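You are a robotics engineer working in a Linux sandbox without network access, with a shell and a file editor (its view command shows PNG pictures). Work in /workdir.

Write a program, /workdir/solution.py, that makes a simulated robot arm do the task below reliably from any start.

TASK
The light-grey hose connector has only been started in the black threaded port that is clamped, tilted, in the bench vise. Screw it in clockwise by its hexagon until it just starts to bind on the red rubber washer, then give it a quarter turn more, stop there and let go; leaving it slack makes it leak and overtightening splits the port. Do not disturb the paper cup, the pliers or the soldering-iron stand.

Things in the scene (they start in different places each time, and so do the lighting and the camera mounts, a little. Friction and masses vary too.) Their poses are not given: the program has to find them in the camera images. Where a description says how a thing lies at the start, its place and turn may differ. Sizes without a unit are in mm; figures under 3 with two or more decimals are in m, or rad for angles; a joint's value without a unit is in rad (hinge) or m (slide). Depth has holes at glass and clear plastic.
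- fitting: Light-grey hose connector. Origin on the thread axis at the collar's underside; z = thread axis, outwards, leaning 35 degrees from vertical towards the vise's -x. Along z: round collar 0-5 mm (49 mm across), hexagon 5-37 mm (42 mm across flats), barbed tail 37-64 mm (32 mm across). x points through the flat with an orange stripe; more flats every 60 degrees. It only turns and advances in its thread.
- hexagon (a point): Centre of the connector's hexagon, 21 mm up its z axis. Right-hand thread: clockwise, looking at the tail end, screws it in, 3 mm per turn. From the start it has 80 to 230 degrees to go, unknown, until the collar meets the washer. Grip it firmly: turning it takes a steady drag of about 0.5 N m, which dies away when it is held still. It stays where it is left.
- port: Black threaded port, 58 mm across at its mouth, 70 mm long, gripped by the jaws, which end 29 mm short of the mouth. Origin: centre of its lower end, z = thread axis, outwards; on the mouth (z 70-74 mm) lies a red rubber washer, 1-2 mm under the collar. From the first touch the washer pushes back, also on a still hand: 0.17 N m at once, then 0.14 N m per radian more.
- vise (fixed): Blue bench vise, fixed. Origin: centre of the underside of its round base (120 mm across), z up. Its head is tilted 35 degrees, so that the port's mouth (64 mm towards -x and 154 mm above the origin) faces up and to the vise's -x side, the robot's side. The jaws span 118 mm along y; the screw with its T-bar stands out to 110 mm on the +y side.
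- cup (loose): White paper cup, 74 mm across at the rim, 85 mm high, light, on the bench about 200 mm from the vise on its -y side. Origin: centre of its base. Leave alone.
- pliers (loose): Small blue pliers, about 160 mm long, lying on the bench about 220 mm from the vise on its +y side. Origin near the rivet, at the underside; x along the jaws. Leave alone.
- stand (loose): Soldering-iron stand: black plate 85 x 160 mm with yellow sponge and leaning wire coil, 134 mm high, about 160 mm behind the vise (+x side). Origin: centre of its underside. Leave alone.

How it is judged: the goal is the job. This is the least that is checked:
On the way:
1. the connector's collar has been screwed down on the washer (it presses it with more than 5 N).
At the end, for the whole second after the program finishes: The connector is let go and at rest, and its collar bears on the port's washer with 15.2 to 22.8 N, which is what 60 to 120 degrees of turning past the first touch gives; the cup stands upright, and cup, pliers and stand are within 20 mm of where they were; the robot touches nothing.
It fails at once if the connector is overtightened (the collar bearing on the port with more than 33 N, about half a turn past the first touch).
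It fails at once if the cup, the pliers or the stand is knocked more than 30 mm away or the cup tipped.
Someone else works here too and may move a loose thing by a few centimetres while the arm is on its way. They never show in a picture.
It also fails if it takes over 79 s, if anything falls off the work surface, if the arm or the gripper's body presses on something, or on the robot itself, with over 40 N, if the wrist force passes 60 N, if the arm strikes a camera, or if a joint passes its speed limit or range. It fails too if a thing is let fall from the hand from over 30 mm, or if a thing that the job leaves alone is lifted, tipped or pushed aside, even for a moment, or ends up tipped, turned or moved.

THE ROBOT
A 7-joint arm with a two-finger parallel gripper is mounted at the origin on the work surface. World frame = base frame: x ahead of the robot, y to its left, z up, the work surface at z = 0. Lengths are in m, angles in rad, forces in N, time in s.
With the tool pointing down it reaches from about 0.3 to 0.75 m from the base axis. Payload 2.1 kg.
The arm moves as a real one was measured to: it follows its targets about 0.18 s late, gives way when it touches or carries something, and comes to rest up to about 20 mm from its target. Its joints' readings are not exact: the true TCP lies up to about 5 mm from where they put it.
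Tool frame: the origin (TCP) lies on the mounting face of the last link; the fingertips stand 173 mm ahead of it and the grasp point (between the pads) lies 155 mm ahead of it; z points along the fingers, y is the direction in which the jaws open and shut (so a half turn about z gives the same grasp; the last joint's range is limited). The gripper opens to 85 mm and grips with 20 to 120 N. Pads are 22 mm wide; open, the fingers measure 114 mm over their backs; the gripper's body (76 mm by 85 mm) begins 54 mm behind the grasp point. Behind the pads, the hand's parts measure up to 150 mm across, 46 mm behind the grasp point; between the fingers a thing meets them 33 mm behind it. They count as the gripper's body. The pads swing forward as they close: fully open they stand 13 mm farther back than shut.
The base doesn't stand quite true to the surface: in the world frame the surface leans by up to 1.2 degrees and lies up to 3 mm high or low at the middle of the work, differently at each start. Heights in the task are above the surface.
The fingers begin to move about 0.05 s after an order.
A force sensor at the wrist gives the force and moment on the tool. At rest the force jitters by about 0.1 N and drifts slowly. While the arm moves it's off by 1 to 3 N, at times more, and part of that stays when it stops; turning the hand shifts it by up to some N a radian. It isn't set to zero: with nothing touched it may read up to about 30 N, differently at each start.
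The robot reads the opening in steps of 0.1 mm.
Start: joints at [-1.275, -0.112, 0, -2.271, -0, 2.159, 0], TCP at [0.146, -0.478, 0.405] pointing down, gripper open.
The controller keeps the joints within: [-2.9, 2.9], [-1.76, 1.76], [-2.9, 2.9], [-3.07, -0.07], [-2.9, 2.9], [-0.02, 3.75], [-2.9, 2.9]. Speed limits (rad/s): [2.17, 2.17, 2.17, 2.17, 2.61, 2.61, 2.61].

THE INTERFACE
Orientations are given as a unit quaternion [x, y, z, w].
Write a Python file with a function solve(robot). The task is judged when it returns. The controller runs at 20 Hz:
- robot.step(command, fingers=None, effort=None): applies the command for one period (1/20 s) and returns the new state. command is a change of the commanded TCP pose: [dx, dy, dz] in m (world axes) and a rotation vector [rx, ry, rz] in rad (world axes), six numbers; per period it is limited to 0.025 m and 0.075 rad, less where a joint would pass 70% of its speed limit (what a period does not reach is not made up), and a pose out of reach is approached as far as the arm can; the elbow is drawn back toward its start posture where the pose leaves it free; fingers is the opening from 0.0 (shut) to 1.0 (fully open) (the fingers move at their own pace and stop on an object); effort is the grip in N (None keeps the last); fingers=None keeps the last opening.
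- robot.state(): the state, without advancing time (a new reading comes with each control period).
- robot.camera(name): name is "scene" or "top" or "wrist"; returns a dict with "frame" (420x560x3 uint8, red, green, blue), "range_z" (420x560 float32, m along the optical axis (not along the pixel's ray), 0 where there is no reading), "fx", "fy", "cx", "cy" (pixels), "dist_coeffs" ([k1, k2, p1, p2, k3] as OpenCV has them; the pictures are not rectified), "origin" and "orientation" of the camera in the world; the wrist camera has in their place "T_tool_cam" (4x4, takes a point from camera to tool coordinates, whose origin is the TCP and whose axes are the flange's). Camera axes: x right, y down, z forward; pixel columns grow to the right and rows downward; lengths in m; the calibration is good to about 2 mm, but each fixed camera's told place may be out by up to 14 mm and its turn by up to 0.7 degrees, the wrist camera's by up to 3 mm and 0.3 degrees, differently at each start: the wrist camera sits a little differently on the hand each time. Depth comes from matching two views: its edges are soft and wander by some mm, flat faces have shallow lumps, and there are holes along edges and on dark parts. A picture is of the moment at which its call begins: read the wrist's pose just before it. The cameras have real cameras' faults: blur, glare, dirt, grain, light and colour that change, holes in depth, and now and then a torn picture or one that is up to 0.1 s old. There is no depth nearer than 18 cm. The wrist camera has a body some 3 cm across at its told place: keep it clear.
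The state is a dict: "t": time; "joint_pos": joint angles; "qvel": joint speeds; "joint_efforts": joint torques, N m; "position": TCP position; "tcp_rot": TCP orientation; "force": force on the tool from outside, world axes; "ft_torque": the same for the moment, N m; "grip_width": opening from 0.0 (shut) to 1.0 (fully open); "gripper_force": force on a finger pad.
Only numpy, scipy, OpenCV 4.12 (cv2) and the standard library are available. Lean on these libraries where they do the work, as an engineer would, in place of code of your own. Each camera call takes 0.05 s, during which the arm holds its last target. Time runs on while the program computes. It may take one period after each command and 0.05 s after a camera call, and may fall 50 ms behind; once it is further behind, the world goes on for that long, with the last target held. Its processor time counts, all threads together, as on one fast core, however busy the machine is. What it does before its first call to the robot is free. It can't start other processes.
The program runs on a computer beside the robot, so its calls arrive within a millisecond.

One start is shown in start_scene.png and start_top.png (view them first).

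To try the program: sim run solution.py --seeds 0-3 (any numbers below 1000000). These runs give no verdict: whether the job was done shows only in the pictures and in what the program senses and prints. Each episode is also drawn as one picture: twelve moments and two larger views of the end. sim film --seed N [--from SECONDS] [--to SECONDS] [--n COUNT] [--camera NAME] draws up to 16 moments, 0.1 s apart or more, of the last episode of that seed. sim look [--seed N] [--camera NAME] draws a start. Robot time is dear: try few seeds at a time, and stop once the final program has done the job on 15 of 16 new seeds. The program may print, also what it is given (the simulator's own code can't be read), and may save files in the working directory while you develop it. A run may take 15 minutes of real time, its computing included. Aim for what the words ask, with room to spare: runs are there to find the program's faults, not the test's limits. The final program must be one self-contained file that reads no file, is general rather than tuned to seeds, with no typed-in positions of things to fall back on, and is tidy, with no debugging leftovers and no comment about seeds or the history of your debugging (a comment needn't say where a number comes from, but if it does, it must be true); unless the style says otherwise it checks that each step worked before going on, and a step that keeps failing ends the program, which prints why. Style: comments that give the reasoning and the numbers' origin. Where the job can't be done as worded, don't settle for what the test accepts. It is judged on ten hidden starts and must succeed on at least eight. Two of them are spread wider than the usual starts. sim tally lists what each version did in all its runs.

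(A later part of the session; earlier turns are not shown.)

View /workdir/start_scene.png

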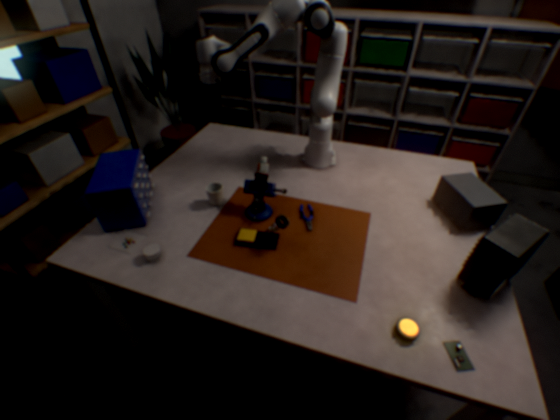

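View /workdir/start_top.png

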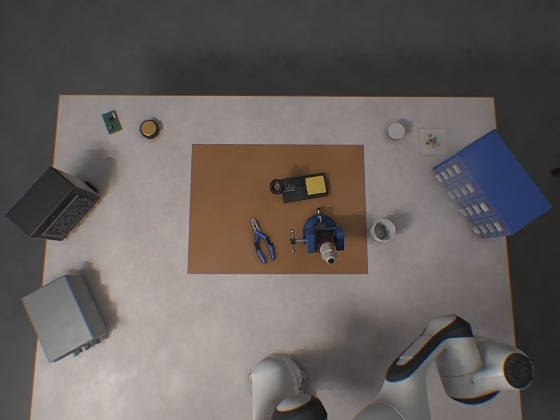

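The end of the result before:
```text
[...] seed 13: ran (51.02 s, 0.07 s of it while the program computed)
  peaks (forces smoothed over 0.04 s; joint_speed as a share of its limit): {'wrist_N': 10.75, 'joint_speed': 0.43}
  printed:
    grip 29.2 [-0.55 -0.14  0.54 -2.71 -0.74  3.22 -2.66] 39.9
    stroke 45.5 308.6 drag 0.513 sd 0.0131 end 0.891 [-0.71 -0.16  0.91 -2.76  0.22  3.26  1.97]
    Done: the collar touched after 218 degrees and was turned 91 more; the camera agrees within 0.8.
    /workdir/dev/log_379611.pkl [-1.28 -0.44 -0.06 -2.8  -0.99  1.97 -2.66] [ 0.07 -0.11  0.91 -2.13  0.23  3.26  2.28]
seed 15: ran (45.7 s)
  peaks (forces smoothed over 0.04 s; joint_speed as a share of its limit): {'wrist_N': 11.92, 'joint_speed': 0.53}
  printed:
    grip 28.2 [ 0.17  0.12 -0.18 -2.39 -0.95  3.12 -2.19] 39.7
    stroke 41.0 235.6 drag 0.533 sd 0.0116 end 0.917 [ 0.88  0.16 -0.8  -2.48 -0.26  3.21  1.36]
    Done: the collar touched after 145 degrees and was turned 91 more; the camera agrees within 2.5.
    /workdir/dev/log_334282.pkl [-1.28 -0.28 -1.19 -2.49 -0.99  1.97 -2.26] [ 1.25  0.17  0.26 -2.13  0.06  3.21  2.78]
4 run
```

```bash
cd /workdir; sed -n '1,75p;245,600p' solution.py
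```

```text
"""Screw the hose connector down on its washer, give it a quarter turn more, let go.

1. The top camera's depth gives the vise's rough place and heading.
2. The wrist camera looks from three sides; a solid model fitted to its depth gives the
   thread axis and the flats.
3. The open hand winds back over the connector, which also calibrates the force sensor. It
   grips the hexagon along the axis and turns it at a steady pace, yielding to side loads.
   The first touch shows as a step in the torque about the axis.
4. It stops 90 degrees past the step (with a new grip if the wrist runs out of travel),
   lets go, and looks whether the flats stand where the hand left them.

Units are m, rad, N and s. A "level" is a distance up the thread axis from the collar's
underside. Turning angles count clockwise seen from the tail, which is a positive roll
about the tool's z and so a rising last joint ("wrist").
"""
from collections import deque, namedtuple

import numpy as np
from scipy import ndimage
from scipy.optimize import least_squares
from scipy.spatial.transform import Rotation as Rot

MM = 1e-3
DEG = np.pi / 180
UP = np.array([0.0, 0.0, 1.0])
NONE = np.zeros(3)

# From the task's description of the parts.
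LEAN = 35 * DEG
SECTOR = 60 * DEG
HEX_FLATS = 42 * MM
TAIL_END = 64 * MM
JAW_TOP = -34.5 * MM        # 29 (jaws to mouth) + 4 (washer) + 1.5 (gap) under the collar
TAIL_HEIGHT = 211 * MM      # above the bench: mouth at 154, plus (4 + 1.5 + 64) cos 35
PITCH = 3 * MM / (2 * np.pi)
WASHER_STEP = 0.17          # N m at the first touch
WASHER_RATE = 0.14          # N m per radian after it
EARLIEST_TOUCH = 80 * DEG
LATEST_TOUCH = 230 * DEG
QUARTER_TURN = 90 * DEG

# From the description of the robot.
DT = 0.05
LAG_STEPS = 4               # the arm follows about 0.18 s late
GRASP_AHEAD = 155 * MM
FULL_OPENING = 85 * MM

# The arm's links (modified Denavit-Hartenberg a, d, alpha) are the Franka Panda's, which
# reproduce the TCP poses that the robot reports. The stiffnesses, N m/rad, are rough guesses;
# they err on the stiff side by about two for the stiffest grip measured, some 50 N/mm.
LINKS = [(0, 0.333, 0), (0, 0, -90), (0, 0.316, 90), (0.0825, 0, 90),
         (-0.0825, 0.384, -90), (0, 0, 90), (0.088, 0.107, 90)]
JOINT_STIFFNESS = np.array([100, 100, 100, 100, 50, 50, 20])
GRIP_TILT_STIFFNESS = 300

# Levels of the grasp point. The hand meets a thing 33 mm behind that point, so gripping at
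# 36 clears the tail's end (64) by 5 mm and lays some 15 mm of the pads on the flats.
GRIP_LEVEL = 36 * MM
HOVER_LEVEL = 55 * MM       # the open hand can roll here, with room for the arm's sag

# From the tail's end to the grasp point when looking. The camera is then 0.22 m away, so a
# guess 30 mm out still leaves the tail beyond the 0.18 m at which depth begins.
VIEW_GAP = 85 * MM

GRIP_FORCE = 100            # across a 22 mm pad this resists 2.2 N m; the job takes 0.9
TURN_SPEED = 20 * DEG       # one torque sample per degree; 16 s for the longest job
WRIST_FIRST, WRIST_LAST = -2.65, 2.7    # inside the joint's range of +-2.9
# The camera sits 80 mm off the tool's axis, so rolling shows it other sides, and over three
# views a third of a turn apart its mounting error cancels. The last two angles are spares.
VIEW_WRISTS = (-2.0, 0.0, 2.0, 1.0, -1.0)
TRIES = 3

# Origin and axes as the task defines them, except that x may point through any flat.
Fitting = namedtuple("Fitting", "origin frame")


def consensus(fits):
    """The mean of the largest group of fits that agree, or None if no two do."""
    # Views differ by up to twice the camera's 3 mm mounting error, plus the fit's own.
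    groups = [[b for b in fits if np.linalg.norm(a.origin - b.origin) < 10 * MM
               and abs(flats_angle(a, b)) < 8 * DEG] for a in fits]
    group = max(groups, key=len, default=[])
    if len(group) < 2:
        return None
    first = group[0]
    frames = [f.frame * about_z(clockwise(first, f.frame.apply([1, 0, 0])) - flats_angle(first, f))
              for f in group]   # each renumbered so that its x is through the same flat
    return Fitting(np.mean([f.origin for f in group], axis=0), Rot.concatenate(frames).mean())


# ------------------------------------------------------------------ arm

def grip_stiffness(joints):
    """The 3x3 stiffness (N/m) that a shift of the target meets while the hand holds fast."""
    place, rot, places, axes = NONE, Rot.identity(), [], []
    for (a, d, alpha), angle in zip(LINKS, joints):
        rot = rot * Rot.from_rotvec([alpha * DEG, 0, 0])
        place = place + rot.apply([a, 0, d])
        rot = rot * about_z(angle)
        places.append(place)
        axes.append(rot.apply(UP))
    jacobian = np.c_[np.cross(axes, place + GRASP_AHEAD * axes[-1] - places), axes].T
    compliance = jacobian / JOINT_STIFFNESS @ jacobian.T
    compliance[3:, 3:] += np.eye(3) / GRIP_TILT_STIFFNESS
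    return np.linalg.inv(compliance + 1e-6 * np.eye(6))[:3, :3]    # invertible in any posture


class Arm:
    """Moves the grasp point, either along a path or yielding to what the hand holds."""

    def __init__(self, robot):
        self.robot = robot
        self.free_air = []      # (terms, reading) of the force sensor with nothing touched
        self.bias = None
        self.read(robot.state())
        self.idle_force = self.state["force"].copy()
        self.anchor()

    def read(self, state):
        self.state = state
        self.rot = Rot.from_quat(state["tcp_rot"])
        self.lever = self.rot.apply(UP * GRASP_AHEAD)
        self.point = state["position"] + self.lever
        self.wrist = state["joint_pos"][6]
        self.opening = state["grip_width"] * FULL_OPENING
        self.reading = self.rot.inv().apply([state["force"], state["ft_torque"]]).ravel()
        self.terms = np.r_[1, self.rot.inv().apply(UP)[:2]]

    def send(self, shift, turn, **grip):
        """One period: shift the grasp point's target and turn the hand about it."""
        self.read(self.robot.step(np.r_[shift - np.cross(turn, self.lever), turn], **grip))

    def wait(self, seconds):
        for _ in range(round(seconds / DT)):
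            self.send(NONE, NONE)

    # In the tool's frame the unloaded sensor reads a constant plus terms linear in the
    # direction of gravity. About the tool's z these swing by about 0.15 N m as the leaning
    # hand rolls, as much as the washer's step; fitting them leaves about 0.01 N m (measured).

    def calibrate(self):
        terms, readings = map(np.array, zip(*self.free_air))
        self.bias = np.linalg.lstsq(terms, readings, rcond=None)[0]

    def tare(self):
        """Take out the drift since the calibration."""
        errors = []
        for _ in range(6):
            self.wait(DT)
            errors.append(self.reading - self.terms @ self.bias)
        self.bias[0] += np.mean(errors, axis=0)

    def load(self):
        """Force on the hand and moment about the grasp point, in world axes."""
        force, moment = self.rot.apply((self.reading - self.terms @ self.bias).reshape(2, 3))
        return force, moment - np.cross(self.lever, force)

    def anchor(self):
        """Start the next path from where the hand is."""
        self.path = deque([(self.point, self.rot)] * LAG_STEPS, maxlen=LAG_STEPS)

    def track(self, point, rot):
        """One period along a path in free air."""
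        # Left alone the arm rests up to 20 mm off, so the error against where it should be by
        # now is fed back; 0.12 a period is a third of the gain at which such a lag oscillates.
        (due_point, due_rot), (last_point, last_rot) = self.path[0], self.path[-1]
        shift = point - last_point + 0.12 * cap(due_point - self.point, 15 * MM)
        turn = ((rot * last_rot.inv()).as_rotvec()
                + 0.12 * cap((due_rot * self.rot.inv()).as_rotvec(), 3 * DEG))
        self.path.append((point, rot))
        self.send(shift, turn)
        self.free_air.append((self.terms, self.reading))
        # 25 N is above the sensor's shift with the hand's turn and below the 40 N allowed.
        if np.linalg.norm(self.state["force"] - self.idle_force) > 25:
            raise Failure("the hand ran into something")

    def move(self, point, rot, roll=0.0, speed=0.3):
        """Go smoothly to a pose and roll about the tool's z, which may exceed half a turn."""
        start_point, start_rot = self.path[-1]
        turn = (rot * start_rot.inv()).as_rotvec()
        # 1.25 rad/s stays under the controller's 0.075 rad a period. A cosine ramp peaks at
        # pi/2 times its mean speed.
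        seconds = max(np.linalg.norm(point - start_point) / speed,
                      (np.linalg.norm(turn) + abs(roll)) / 1.25) * np.pi / 2
        for f in (1 - np.cos(np.linspace(0, np.pi, int(seconds / DT) + 5)[1:])) / 2:
            self.track(start_point + f * (point - start_point),
                       Rot.from_rotvec(f * turn) * start_rot * about_z(f * roll))

    def settle(self, tolerance, patience):
        """Close in on the path's end; returns the distance that is left."""
        point, rot = self.path[-1]
        for step in range(LAG_STEPS + round(patience / DT)):
            self.track(point, rot)
            miss = np.linalg.norm(point - self.point)
            if step >= LAG_STEPS and miss < tolerance and (rot * self.rot.inv()).magnitude() < DEG:
                break
        return miss

    def comply(self, axis, roll=0.0, **grip):
        """One period with the hand on the connector: screw it by roll, yield to other loads."""
        force, moment = self.load()
        # The thread fixes the hand's place better than vision does, so the hand follows the
        # force at 0.6 mm/s per N, ignoring the 2 N by which the moving sensor is off. Near the
        # shoulder's singular posture the arm is ten times stiffer along the thread, and that
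        # gain would oscillate: in no direction may a period undo more than 12% of the force.
        stiffness, directions = np.linalg.eigh(grip_stiffness(self.state["joint_pos"]))
        give = directions * np.minimum(DT * 0.6 * MM, 0.12 / stiffness) @ directions.T
        shift = give @ (force - cap(force, 2.0)) - axis * PITCH * roll
        # The tilt gently follows the side moment and is drawn to the axis that was seen.
        tilt = DT * 0.015 * (moment - axis * (moment @ axis)) + 0.02 * np.cross(self.rot.apply(UP), -axis)
        self.send(shift, tilt - axis * roll, **grip)


# ------------------------------------------------------------------ finding the connector

def look(arm, guess):
    """The connector's pose from two wrist pictures that agree, or None."""
    arm.wait(0.15)      # a picture may be 0.1 s old
    fits = []
    for _ in range(2 * TRIES):
        state = arm.robot.state()
        picture = arm.robot.camera("wrist")
        depth, mount = picture["range_z"], picture["T_tool_cam"]
        near = back_project(picture)[(depth > 0) & (depth < 0.42)]      # the jaws are at 0.33 m
        in_tool = near @ mount[:3, :3].T + mount[:3, 3]
        fit = fit_fitting(Rot.from_quat(state["tcp_rot"]).apply(in_tool) + state["position"], guess)
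        if fit:
            fits.append(fit)
        if agreed := consensus(fits):
            return agreed
    return None


def view(arm, guess, wrist):
    """Go and look at the connector with the last joint at about the given angle."""
    arm.move(*view_pose(guess, arm.rot), roll=wrist - arm.wrist, speed=0.15)
    arm.settle(3 * MM, patience=0.5)
    return look(arm, guess)


def go_to_vise(arm):
    """Find the vise from above and bring the hand over it; returns the rough pose."""
    for _ in range(2 * TRIES):
        if guess := find_vise(arm.robot.camera("top")):
            break
    else:
        raise Failure("the top camera does not show the vise")
    # The fingertips rise to 0.1 m above the tail, the tallest thing near the path, and swing
    # round the base rather than cutting in towards it.
    goal, _ = view_pose(guess, arm.rot)
    goal[2] = TAIL_HEIGHT + 0.11
    half = about_z((bearing(goal) - bearing(arm.point)) / 2)
    halfway = half.apply(arm.point)
    halfway[2] = goal[2]
    arm.move(halfway, half * arm.rot, roll=VIEW_WRISTS[0] / 2)
    arm.move(goal, view_pose(guess, half * arm.rot)[1], roll=VIEW_WRISTS[0] / 2)
    return guess


def locate(arm, guess):
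    """The connector's exact pose, from wrist views that agree."""
    fits = []
    for count, wrist in enumerate(VIEW_WRISTS, 1):
        if fit := view(arm, guess, wrist):
            fits.append(fit)
            guess = fit
        if count >= 3 and (fitting := consensus(fits)):
            return fitting
    raise Failure("the wrist camera's views do not agree on the connector")


# ------------------------------------------------------------------ screwing it in

class Screwing:
    """Grips and turns the connector, keeping count of its angle and the torque it took."""

    def __init__(self, arm, fitting):
        self.arm = arm
        self.fitting = fitting      # as it stood at the start
        self.axis = fitting.frame.apply(UP)
        self.turned = 0.0
        self.touch = None           # the angle of the first touch, once it is felt
        self.angles, self.torques = [], []

    def point(self, level):
        return on_axis(self.fitting, level - PITCH * self.turned)

    def hand_angle(self):
        return clockwise(self.fitting, self.arm.rot.apply([0, 1, 0]))

    def on_flats(self):
        # Squeezed on the flats the opening reads 2 to 2.5 mm under size (measured); the
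        # corners are 6.5 mm wider than the flats and the tail is 10 mm narrower.
        return abs(self.arm.opening - (HEX_FLATS - 2.5 * MM)) < 2.5 * MM

    def hover(self, roll=0.0):
        """Bring the open hand round the tail, in line with the thread."""
        self.arm.move(self.point(HOVER_LEVEL), facing(self.axis, self.arm.rot), roll=roll, speed=0.1)

    def wind_to(self, wrist):
        """Roll to the first pair of flats that the last joint meets from the given angle up."""
        roll = wrist - self.arm.wrist
        self.hover(roll + (self.turned - self.hand_angle() - roll) % SECTOR)
        self.arm.settle(2 * MM, patience=0.5)

    def calibrate(self):
        """Wind the wrist back for screwing, recording the unloaded sensor on the way."""
        self.hover(roll=max(0.0, VIEW_WRISTS[2] - self.arm.wrist))
        self.arm.free_air.clear()       # only samples at the job's own lean count
        self.wind_to(WRIST_FIRST)
        self.arm.calibrate()

    def strained(self):
        # Twice what a good grip shows, and two thirds of the 60 N that the wrist may take.
        return np.linalg.norm(self.arm.load()[0]) > 40

    def close(self):
        """Shut the fingers; true if they end up on the flats without straining the wrist."""
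        # The pads meet the flats slowly and lightly, so that the hand can centre itself;
        # snapping shut jolts the wrist by nearly 30 N (measured).
        for opening in np.r_[[52] * 6, np.arange(52, 36, -1)] * MM:
            self.arm.comply(self.axis, fingers=opening / FULL_OPENING, effort=20)
        # Tightening swings the pads forward by about 1 mm, so each step of it waits a moment
        # for the arm to give way.
        for effort in np.r_[np.linspace(20, GRIP_FORCE, 16), [GRIP_FORCE] * 4]:
            for _ in range(6):
                self.arm.comply(self.axis, fingers=0.0, effort=effort)
                if self.strained():
                    return False
                if np.linalg.norm(self.arm.load()[0]) < 8:
                    break
        return self.on_flats()

    def grip(self, wrist):
        """Take the hexagon by two flats, with the last joint at or above the given angle."""
        arm = self.arm
        for _ in range(TRIES):
            self.wind_to(wrist)
            arm.move(self.point(GRIP_LEVEL), arm.path[-1][1], speed=0.025)
            if arm.settle(MM, patience=2.0) < 4 * MM:
                arm.tare()
                if self.close():
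                    return
            self.let_go()
            self.check_flats()
            self.hover()
        raise Failure("could not get a grip on the hexagon's flats")

    def let_go(self):
        """Open the fingers and draw back along the axis."""
        arm = self.arm
        for _ in range(16):
            arm.comply(self.axis, fingers=1.0)
        if arm.opening < 70 * MM:
            raise Failure("the fingers do not open")
        arm.anchor()
        self.hover()

    def check_flats(self):
        """Back off and see that the connector has turned with the hand."""
        seen = view(self.arm, self.fitting, min(self.arm.wrist, 1.0)) or view(self.arm, self.fitting, 0.0)
        if not seen:
            raise Failure("the wrist camera no longer shows the connector")
        slip = wrap(self.turned - flats_angle(self.fitting, seen), SECTOR)
        if abs(slip) > 10 * DEG:    # the flats are seen to about 2 degrees
            raise Failure(f"the flats stand {slip / DEG:.0f} degrees from where the hand left them")
        return slip

    def find_touch(self):
        """The angle at which steady drag plus the washer's step and ramp best fit the torques."""
        # The search starts well before the earliest touch and needs 8 samples past a step.
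        touches = np.arange(EARLIEST_TOUCH / 2, self.turned - 8 * DEG, DEG / 2)
        if not len(touches):
            return None
        past = np.array(self.angles) - touches[:, None]
        # Taking the variance fits the drag, which differs from start to start. The washer
        # must explain over half of the scatter; every new sample tests the verdict afresh.
        scatter = np.var(self.torques - (past > 0) * (WASHER_STEP + WASHER_RATE * past), axis=1)
        return touches[scatter.argmin()] if scatter.min() < np.var(self.torques) / 2 else None

    def to_go(self):
        return np.inf if self.touch is None else self.touch + QUARTER_TURN - self.turned

    def turn(self, roll):
        self.arm.comply(self.axis, roll)
        self.turned += wrap(self.hand_angle() - self.turned, SECTOR)
        if not self.on_flats():
            raise Failure("the fingers slipped off the flats")

    def stroke(self):
        """Turn until the job is done, the last joint runs out of travel or the grip jams."""
        start, speed = self.turned, 0.0
        # The arm runs on by its lag after the commands end.
        while self.to_go() > speed * LAG_STEPS * DT and self.arm.wrist < WRIST_LAST:
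            speed = min(speed + TURN_SPEED / 10, TURN_SPEED)
            self.turn(speed * DT)
            if self.strained():
                return
            if self.turned > start + 10 * DEG:      # up to speed, so the drag is steady
                self.angles.append(self.turned)
                self.torques.append(self.arm.load()[1] @ self.axis)
                self.touch = self.find_touch()
            self.check_progress()
        for _ in range(10):
            self.turn(0.0)

    def check_progress(self):
        """Stop short of splitting the port should the touch go unnoticed."""
        if self.touch is None and self.turned > LATEST_TOUCH + 40 * DEG:
            raise Failure("the collar has not met the washer where it must have")
        if len(self.torques) > 30:
            rise = np.median(self.torques[-9:]) - np.median(self.torques[:30])
            if rise > WASHER_STEP + WASHER_RATE * 135 * DEG:    # it splits at about 180
                raise Failure("the connector binds harder than the washer explains")
        if self.arm.state["t"] > 72:    # 79 s are allowed; letting go and looking take up to 6
            raise Failure("the connector is not home and the time is up")

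    def run(self):
        self.calibrate()
        # One grip usually gives some 270 of the 170 to 320 degrees needed. Each grip winds back
        # by 1.5 times the most that can be left, as the other joints may move against the last
        # one, and by a sector more, which may be lost in meeting the flats.
        for _ in range(TRIES):
            most = LATEST_TOUCH + QUARTER_TURN - self.turned if self.touch is None else self.to_go()
            self.grip(max(WRIST_FIRST, WRIST_LAST - 1.5 * most - SECTOR))
            try:
                self.stroke()
            finally:
                self.let_go()
            if self.to_go() < 3 * DEG:
                return
```

```bash
cd /workdir; sed -i 's/fits the drag, which differs from start to start\./fits the drag, which is known only roughly./; s/forward by about 1 mm, so/forward by nearly 1 mm, so/; s/the flats are seen to about 2 degrees/the flats are seen to a few degrees/' solution.py
for s in 2000-2003 2004-2007; do sim run solution.py --seeds $s | grep -v "printed:"; done
```

```text
seed 2000: ran (45.55 s)
  peaks (forces smoothed over 0.04 s; joint_speed as a share of its limit): {'wrist_N': 9.89, 'joint_speed': 0.57}
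    Done: the collar touched after 134 degrees and was turned 90 more; the camera agrees within 0.3.
seed 2001: ran (44.2 s)
  peaks (forces smoothed over 0.04 s; joint_speed as a share of its limit): {'wrist_N': 9.97, 'joint_speed': 0.46}
    Done: the collar touched after 167 degrees and was turned 91 more; the camera agrees within 0.9.
seed 2002: ran (45.0 s)
  peaks (forces smoothed over 0.04 s; joint_speed as a share of its limit): {'wrist_N': 14.46, 'joint_speed': 0.44}
    Done: the collar touched after 126 degrees and was turned 91 more; the camera agrees within 1.0.
seed 2003: ran (41.35 s)
  peaks (forces smoothed over 0.04 s; joint_speed as a share of its limit): {'wrist_N': 10.22, 'joint_speed': 0.54}
    Done: the collar touched after 84 degrees and was turned 90 more; the camera agrees within 1.0.
seed 2000 drawn, picture: /workdir/pics/film_71_2000.png
seed 2001 drawn, picture: /workdir/pics/film_71_2001.png
seed 2002 drawn, picture: /workdir/pics/film_71_2002.png
seed 2003 drawn, picture: /workdir/pics/film_71_2003.png
4 run
seed 2004: ran (44.6 s)
  peaks (forces smoothed over 0.04 s; joint_speed as a share of its limit): {'wrist_N': 13.2, 'joint_speed': 0.44}
    Done: the collar touched after 148 degrees and was turned 91 more; the camera agrees within 1.2.
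seed 2005: ran (50.7 s)
  peaks (forces smoothed over 0.04 s; joint_speed as a share of its limit): {'wrist_N': 15.34, 'joint_speed': 0.43}
    Done: the collar touched after 229 degrees and was turned 90 more; the camera agrees within 2.3.
seed 2006: ran (46.95 s)
  peaks (forces smoothed over 0.04 s; joint_speed as a share of its limit): {'wrist_N': 13.28, 'joint_speed': 0.73}
    Done: the collar touched after 188 degrees and was turned 90 more; the camera agrees within 1.0.
seed 2007: ran (47.7 s)
  peaks (forces smoothed over 0.04 s; joint_speed as a share of its limit): {'wrist_N': 12.6, 'joint_speed': 0.43}
    Done: the collar touched after 187 degrees and was turned 91 more; the camera agrees within 0.8.
seed 2004 drawn, picture: /workdir/pics/film_75_2004.png
seed 2005 drawn, picture: /workdir/pics/film_75_2005.png
seed 2006 drawn, picture: /workdir/pics/film_75_2006.png
seed 2007 drawn, picture: /workdir/pics/film_75_2007.png
4 run
```

```bash
cd /workdir; for s in 2008-2011 2012-2015; do sim run solution.py --seeds $s | grep -v "printed:\|drawn"; done
python3 - <<'E'
import cv2,glob,numpy as np
T=[]
for s in range(2000,2016):
    im=cv2.imread(glob.glob(f'pics/film_*_{s}.png')[-1])
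    a=cv2.resize(im[50:170,80:240],(232,174),interpolation=cv2.INTER_CUBIC);b=cv2.resize(im[500:620,980:1140],(232,174),interpolation=cv2.INTER_CUBIC)
    w=cv2.resize(im[675:1023,68:532],(464,300));t=np.vstack([np.hstack([a,b]),w]);cv2.putText(t,str(s),(4,14),0,.5,(0,255,255));T.append(t)
cv2.imwrite('dev/a.png',np.vstack([np.hstack(T[i:i+4]) for i in range(0,16,4)]))
E
```

View /workdir/dev/a.png

```text
seed 2008: ran (47.55 s)
  peaks (forces smoothed over 0.04 s; joint_speed as a share of its limit): {'wrist_N': 11.06, 'joint_speed': 0.49}
    Done: the collar touched after 192 degrees and was turned 90 more; the camera agrees within 0.7.
seed 2009: ran (48.2 s)
  peaks (forces smoothed over 0.04 s; joint_speed as a share of its limit): {'wrist_N': 11.72, 'joint_speed': 0.42}
    Done: the collar touched after 181 degrees and was turned 91 more; the camera agrees within 0.9.
seed 2010: ran (43.85 s)
  peaks (forces smoothed over 0.04 s; joint_speed as a share of its limit): {'wrist_N': 10.4, 'joint_speed': 0.66}
    Done: the collar touched after 102 degrees and was turned 90 more; the camera agrees within 0.5.
seed 2011: ran (45.8 s)
  peaks (forces smoothed over 0.04 s; joint_speed as a share of its limit): {'wrist_N': 13.07, 'joint_speed': 0.44}
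    Done: the collar touched after 133 degrees and was turned 90 more; the camera agrees within 1.9.
4 run
seed 2012: ran (42.25 s)
  peaks (forces smoothed over 0.04 s; joint_speed as a share of its limit): {'wrist_N': 13.7, 'joint_speed': 0.46}
    Done: the collar touched after 105 degrees and was turned 91 more; the camera agrees within 0.2.
seed 2013: ran (41.0 s)
  peaks (forces smoothed over 0.04 s; joint_speed as a share of its limit): {'wrist_N': 10.07, 'joint_speed': 0.46}
    Done: the collar touched after 106 degrees and was turned 90 more; the camera agrees within 1.9.
seed 2014: ran (42.9 s)
  peaks (forces smoothed over 0.04 s; joint_speed as a share of its limit): {'wrist_N': 11.2, 'joint_speed': 0.53}
    Done: the collar touched after 113 degrees and was turned 91 more; the camera agrees within 0.4.
seed 2015: ran (55.95 s)
  peaks (forces smoothed over 0.04 s; joint_speed as a share of its limit): {'wrist_N': 10.39, 'joint_speed': 0.46}
    Done: the collar touched after 206 degrees and was turned 90 more; the camera agrees within 0.8.
4 run
```

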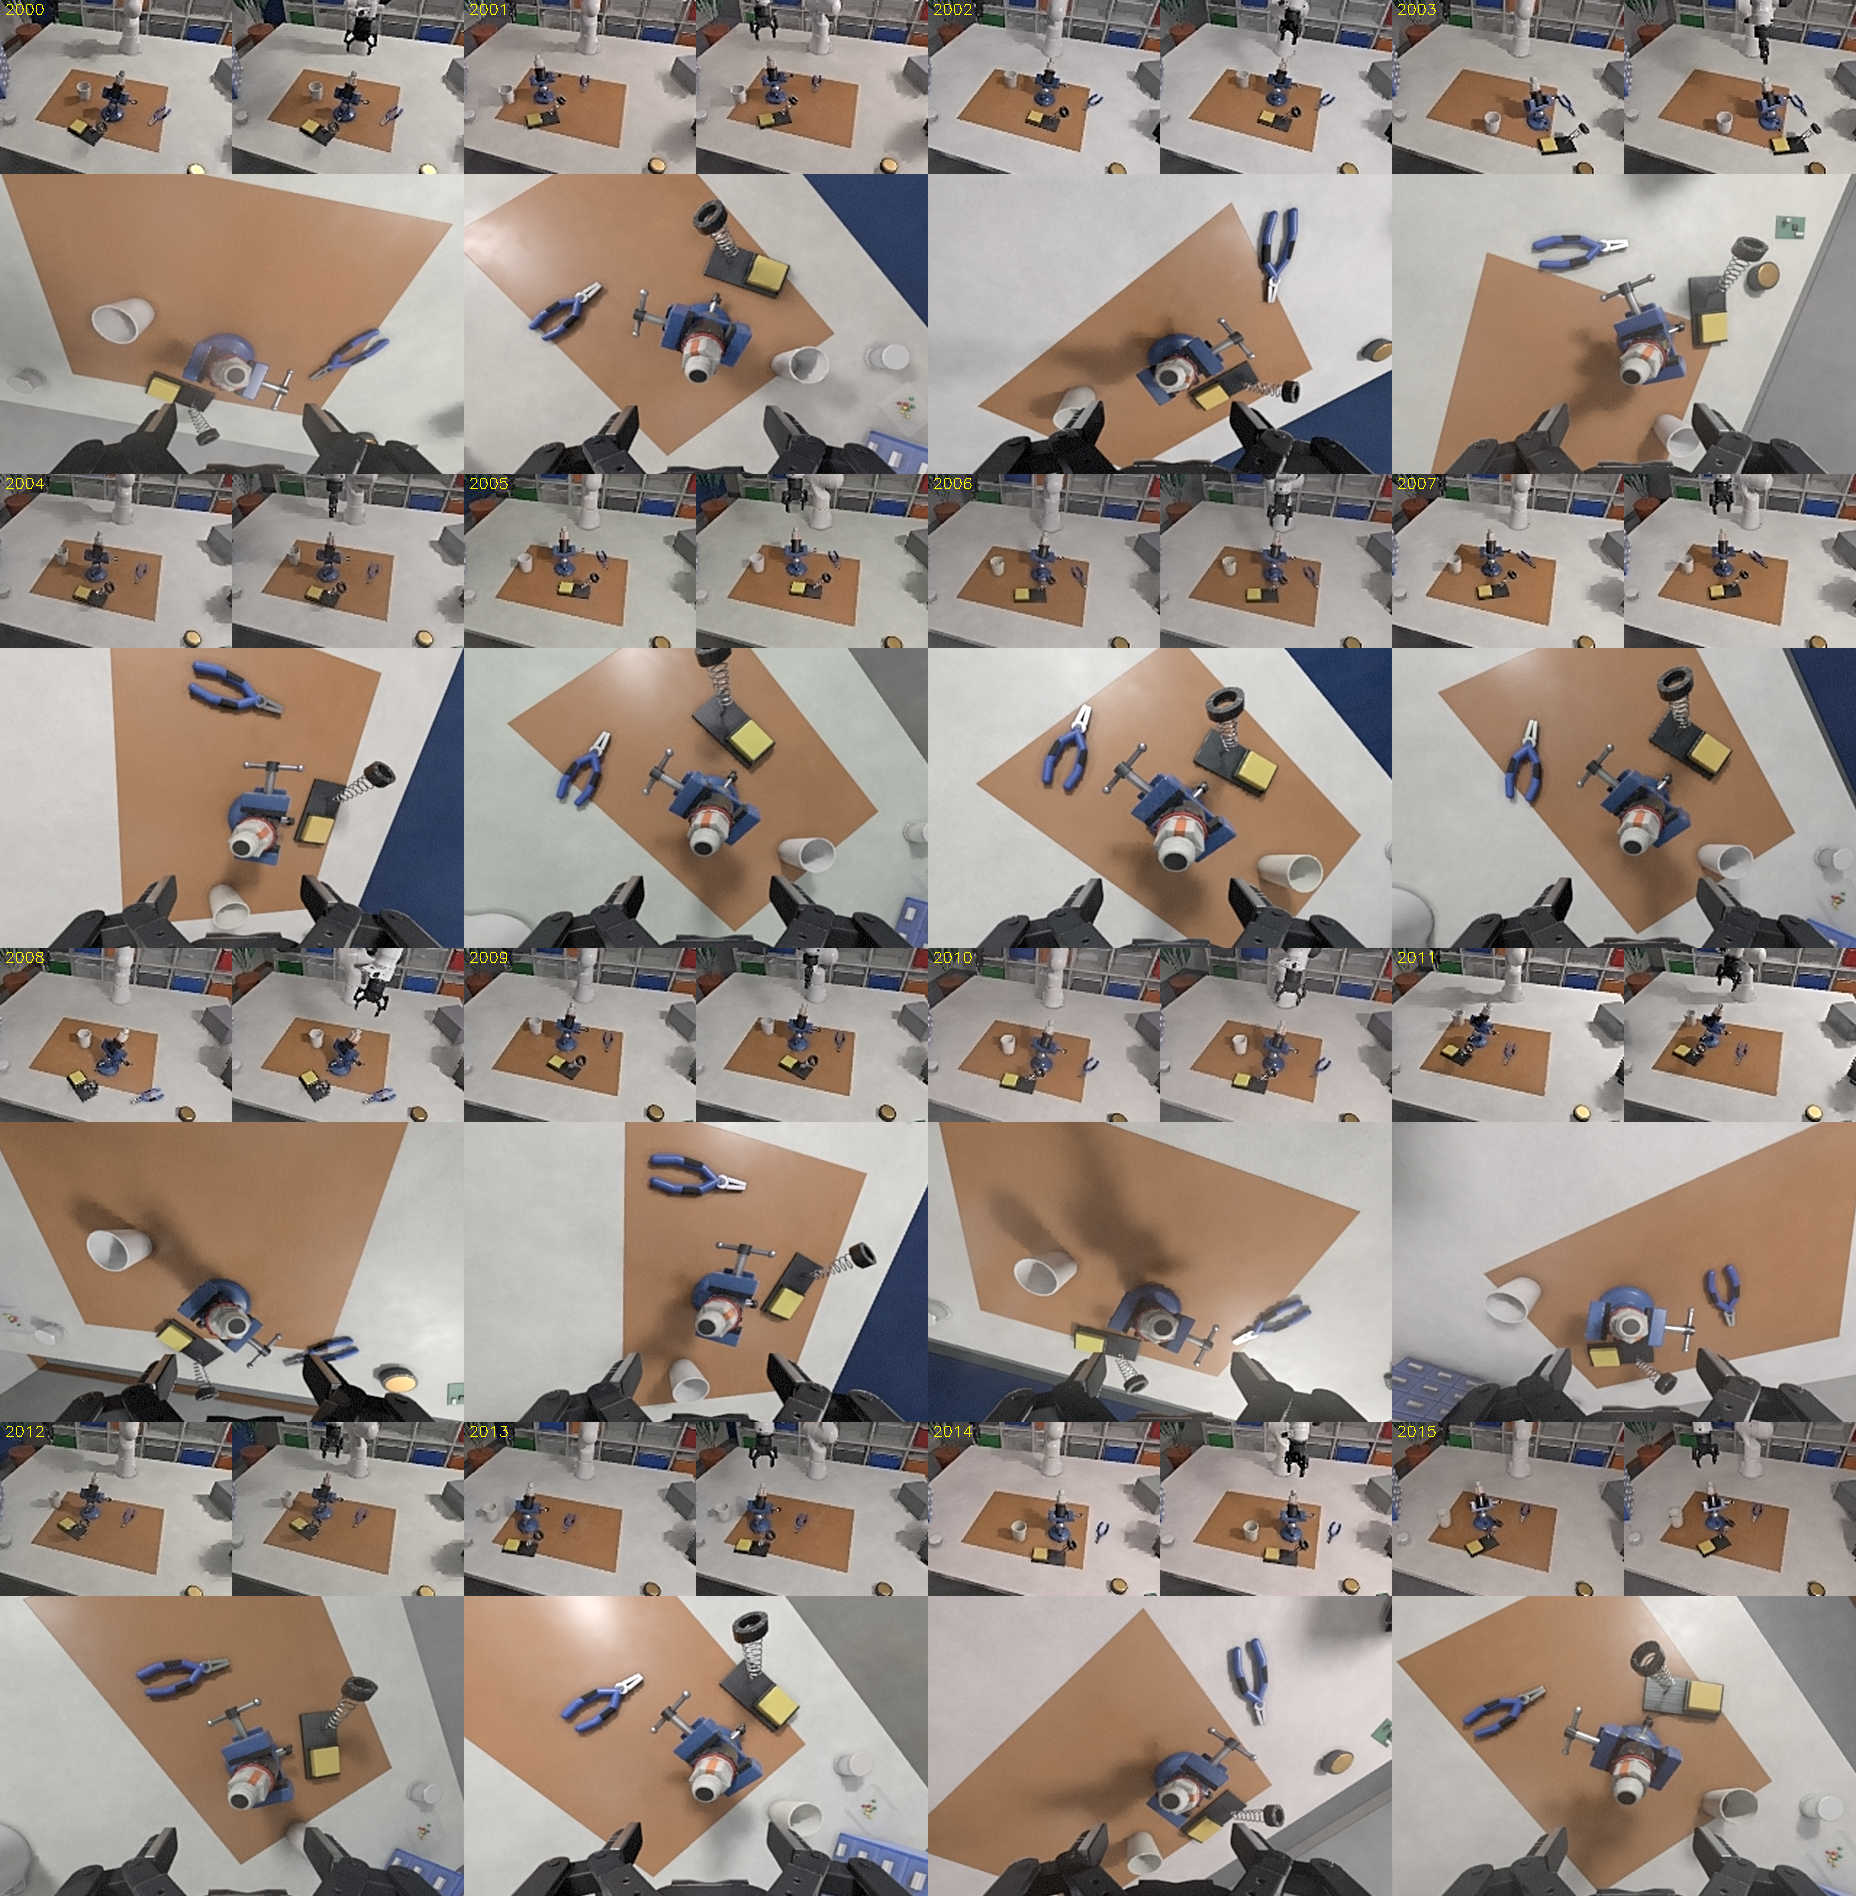

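```bash
cd /workdir; sim tally | tail -40; rm -f dev/*.pkl; rm -rf __pycache__; grep -n -i "seed\|open(\|debug" solution.py
```

```text
version 1, dev/p0.py: 4 runs, on seeds 0-3; peak wrist force 0 N, highest fall 0 mm, largest shift of a thing to be left alone 0 mm
version 2, dev/p1.py: 4 runs, on seeds 0-3; peak wrist force 1 N, highest fall 0 mm, largest shift of a thing to be left alone 0 mm
version 3, dev/logged.py: 2 runs, on seeds 0-1; peak wrist force 28 N, highest fall 0 mm, largest shift of a thing to be left alone 0 mm
version 4, dev/p2.py: 32 runs, on seeds 4-35; peak wrist force 0 N, highest fall 0 mm, largest shift of a thing to be left alone 0 mm
version 5, dev/logged.py: 4 runs, on seeds 12,16,19,28; peak wrist force 18 N, highest fall 0 mm, largest shift of a thing to be left alone 0 mm
version 6, dev/logged.py: 3 runs, on seeds 12,16,35; peak wrist force 14 N, highest fall 0 mm, largest shift of a thing to be left alone 0 mm
version 7, solution.py: 8 runs, on seeds 1000-1007; peak wrist force 18 N, highest fall 0 mm, largest shift of a thing to be left alone 0 mm
version 8, dev/logged.py: 1 runs, on seeds 1006; peak wrist force 11 N, highest fall 0 mm, largest shift of a thing to be left alone 0 mm
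version 9, dev/logged.py: 4 runs, on seeds 4,22-23,28; peak wrist force 66 N, highest fall 0 mm, largest shift of a thing to be left alone 0 mm
version 10, dev/logged.py: 1 runs, on seeds 4; peak wrist force 35 N, highest fall 0 mm, largest shift of a thing to be left alone 0 mm
version 11, dev/logged.py: 4 runs, on seeds 4,12-13,15; peak wrist force 20 N, highest fall 0 mm, largest shift of a thing to be left alone 0 mm
version 12, solution.py as it stands: 16 runs, on seeds 2000-2015; peak wrist force 15 N, highest fall 0 mm, largest shift of a thing to be left alone 0 mm
```

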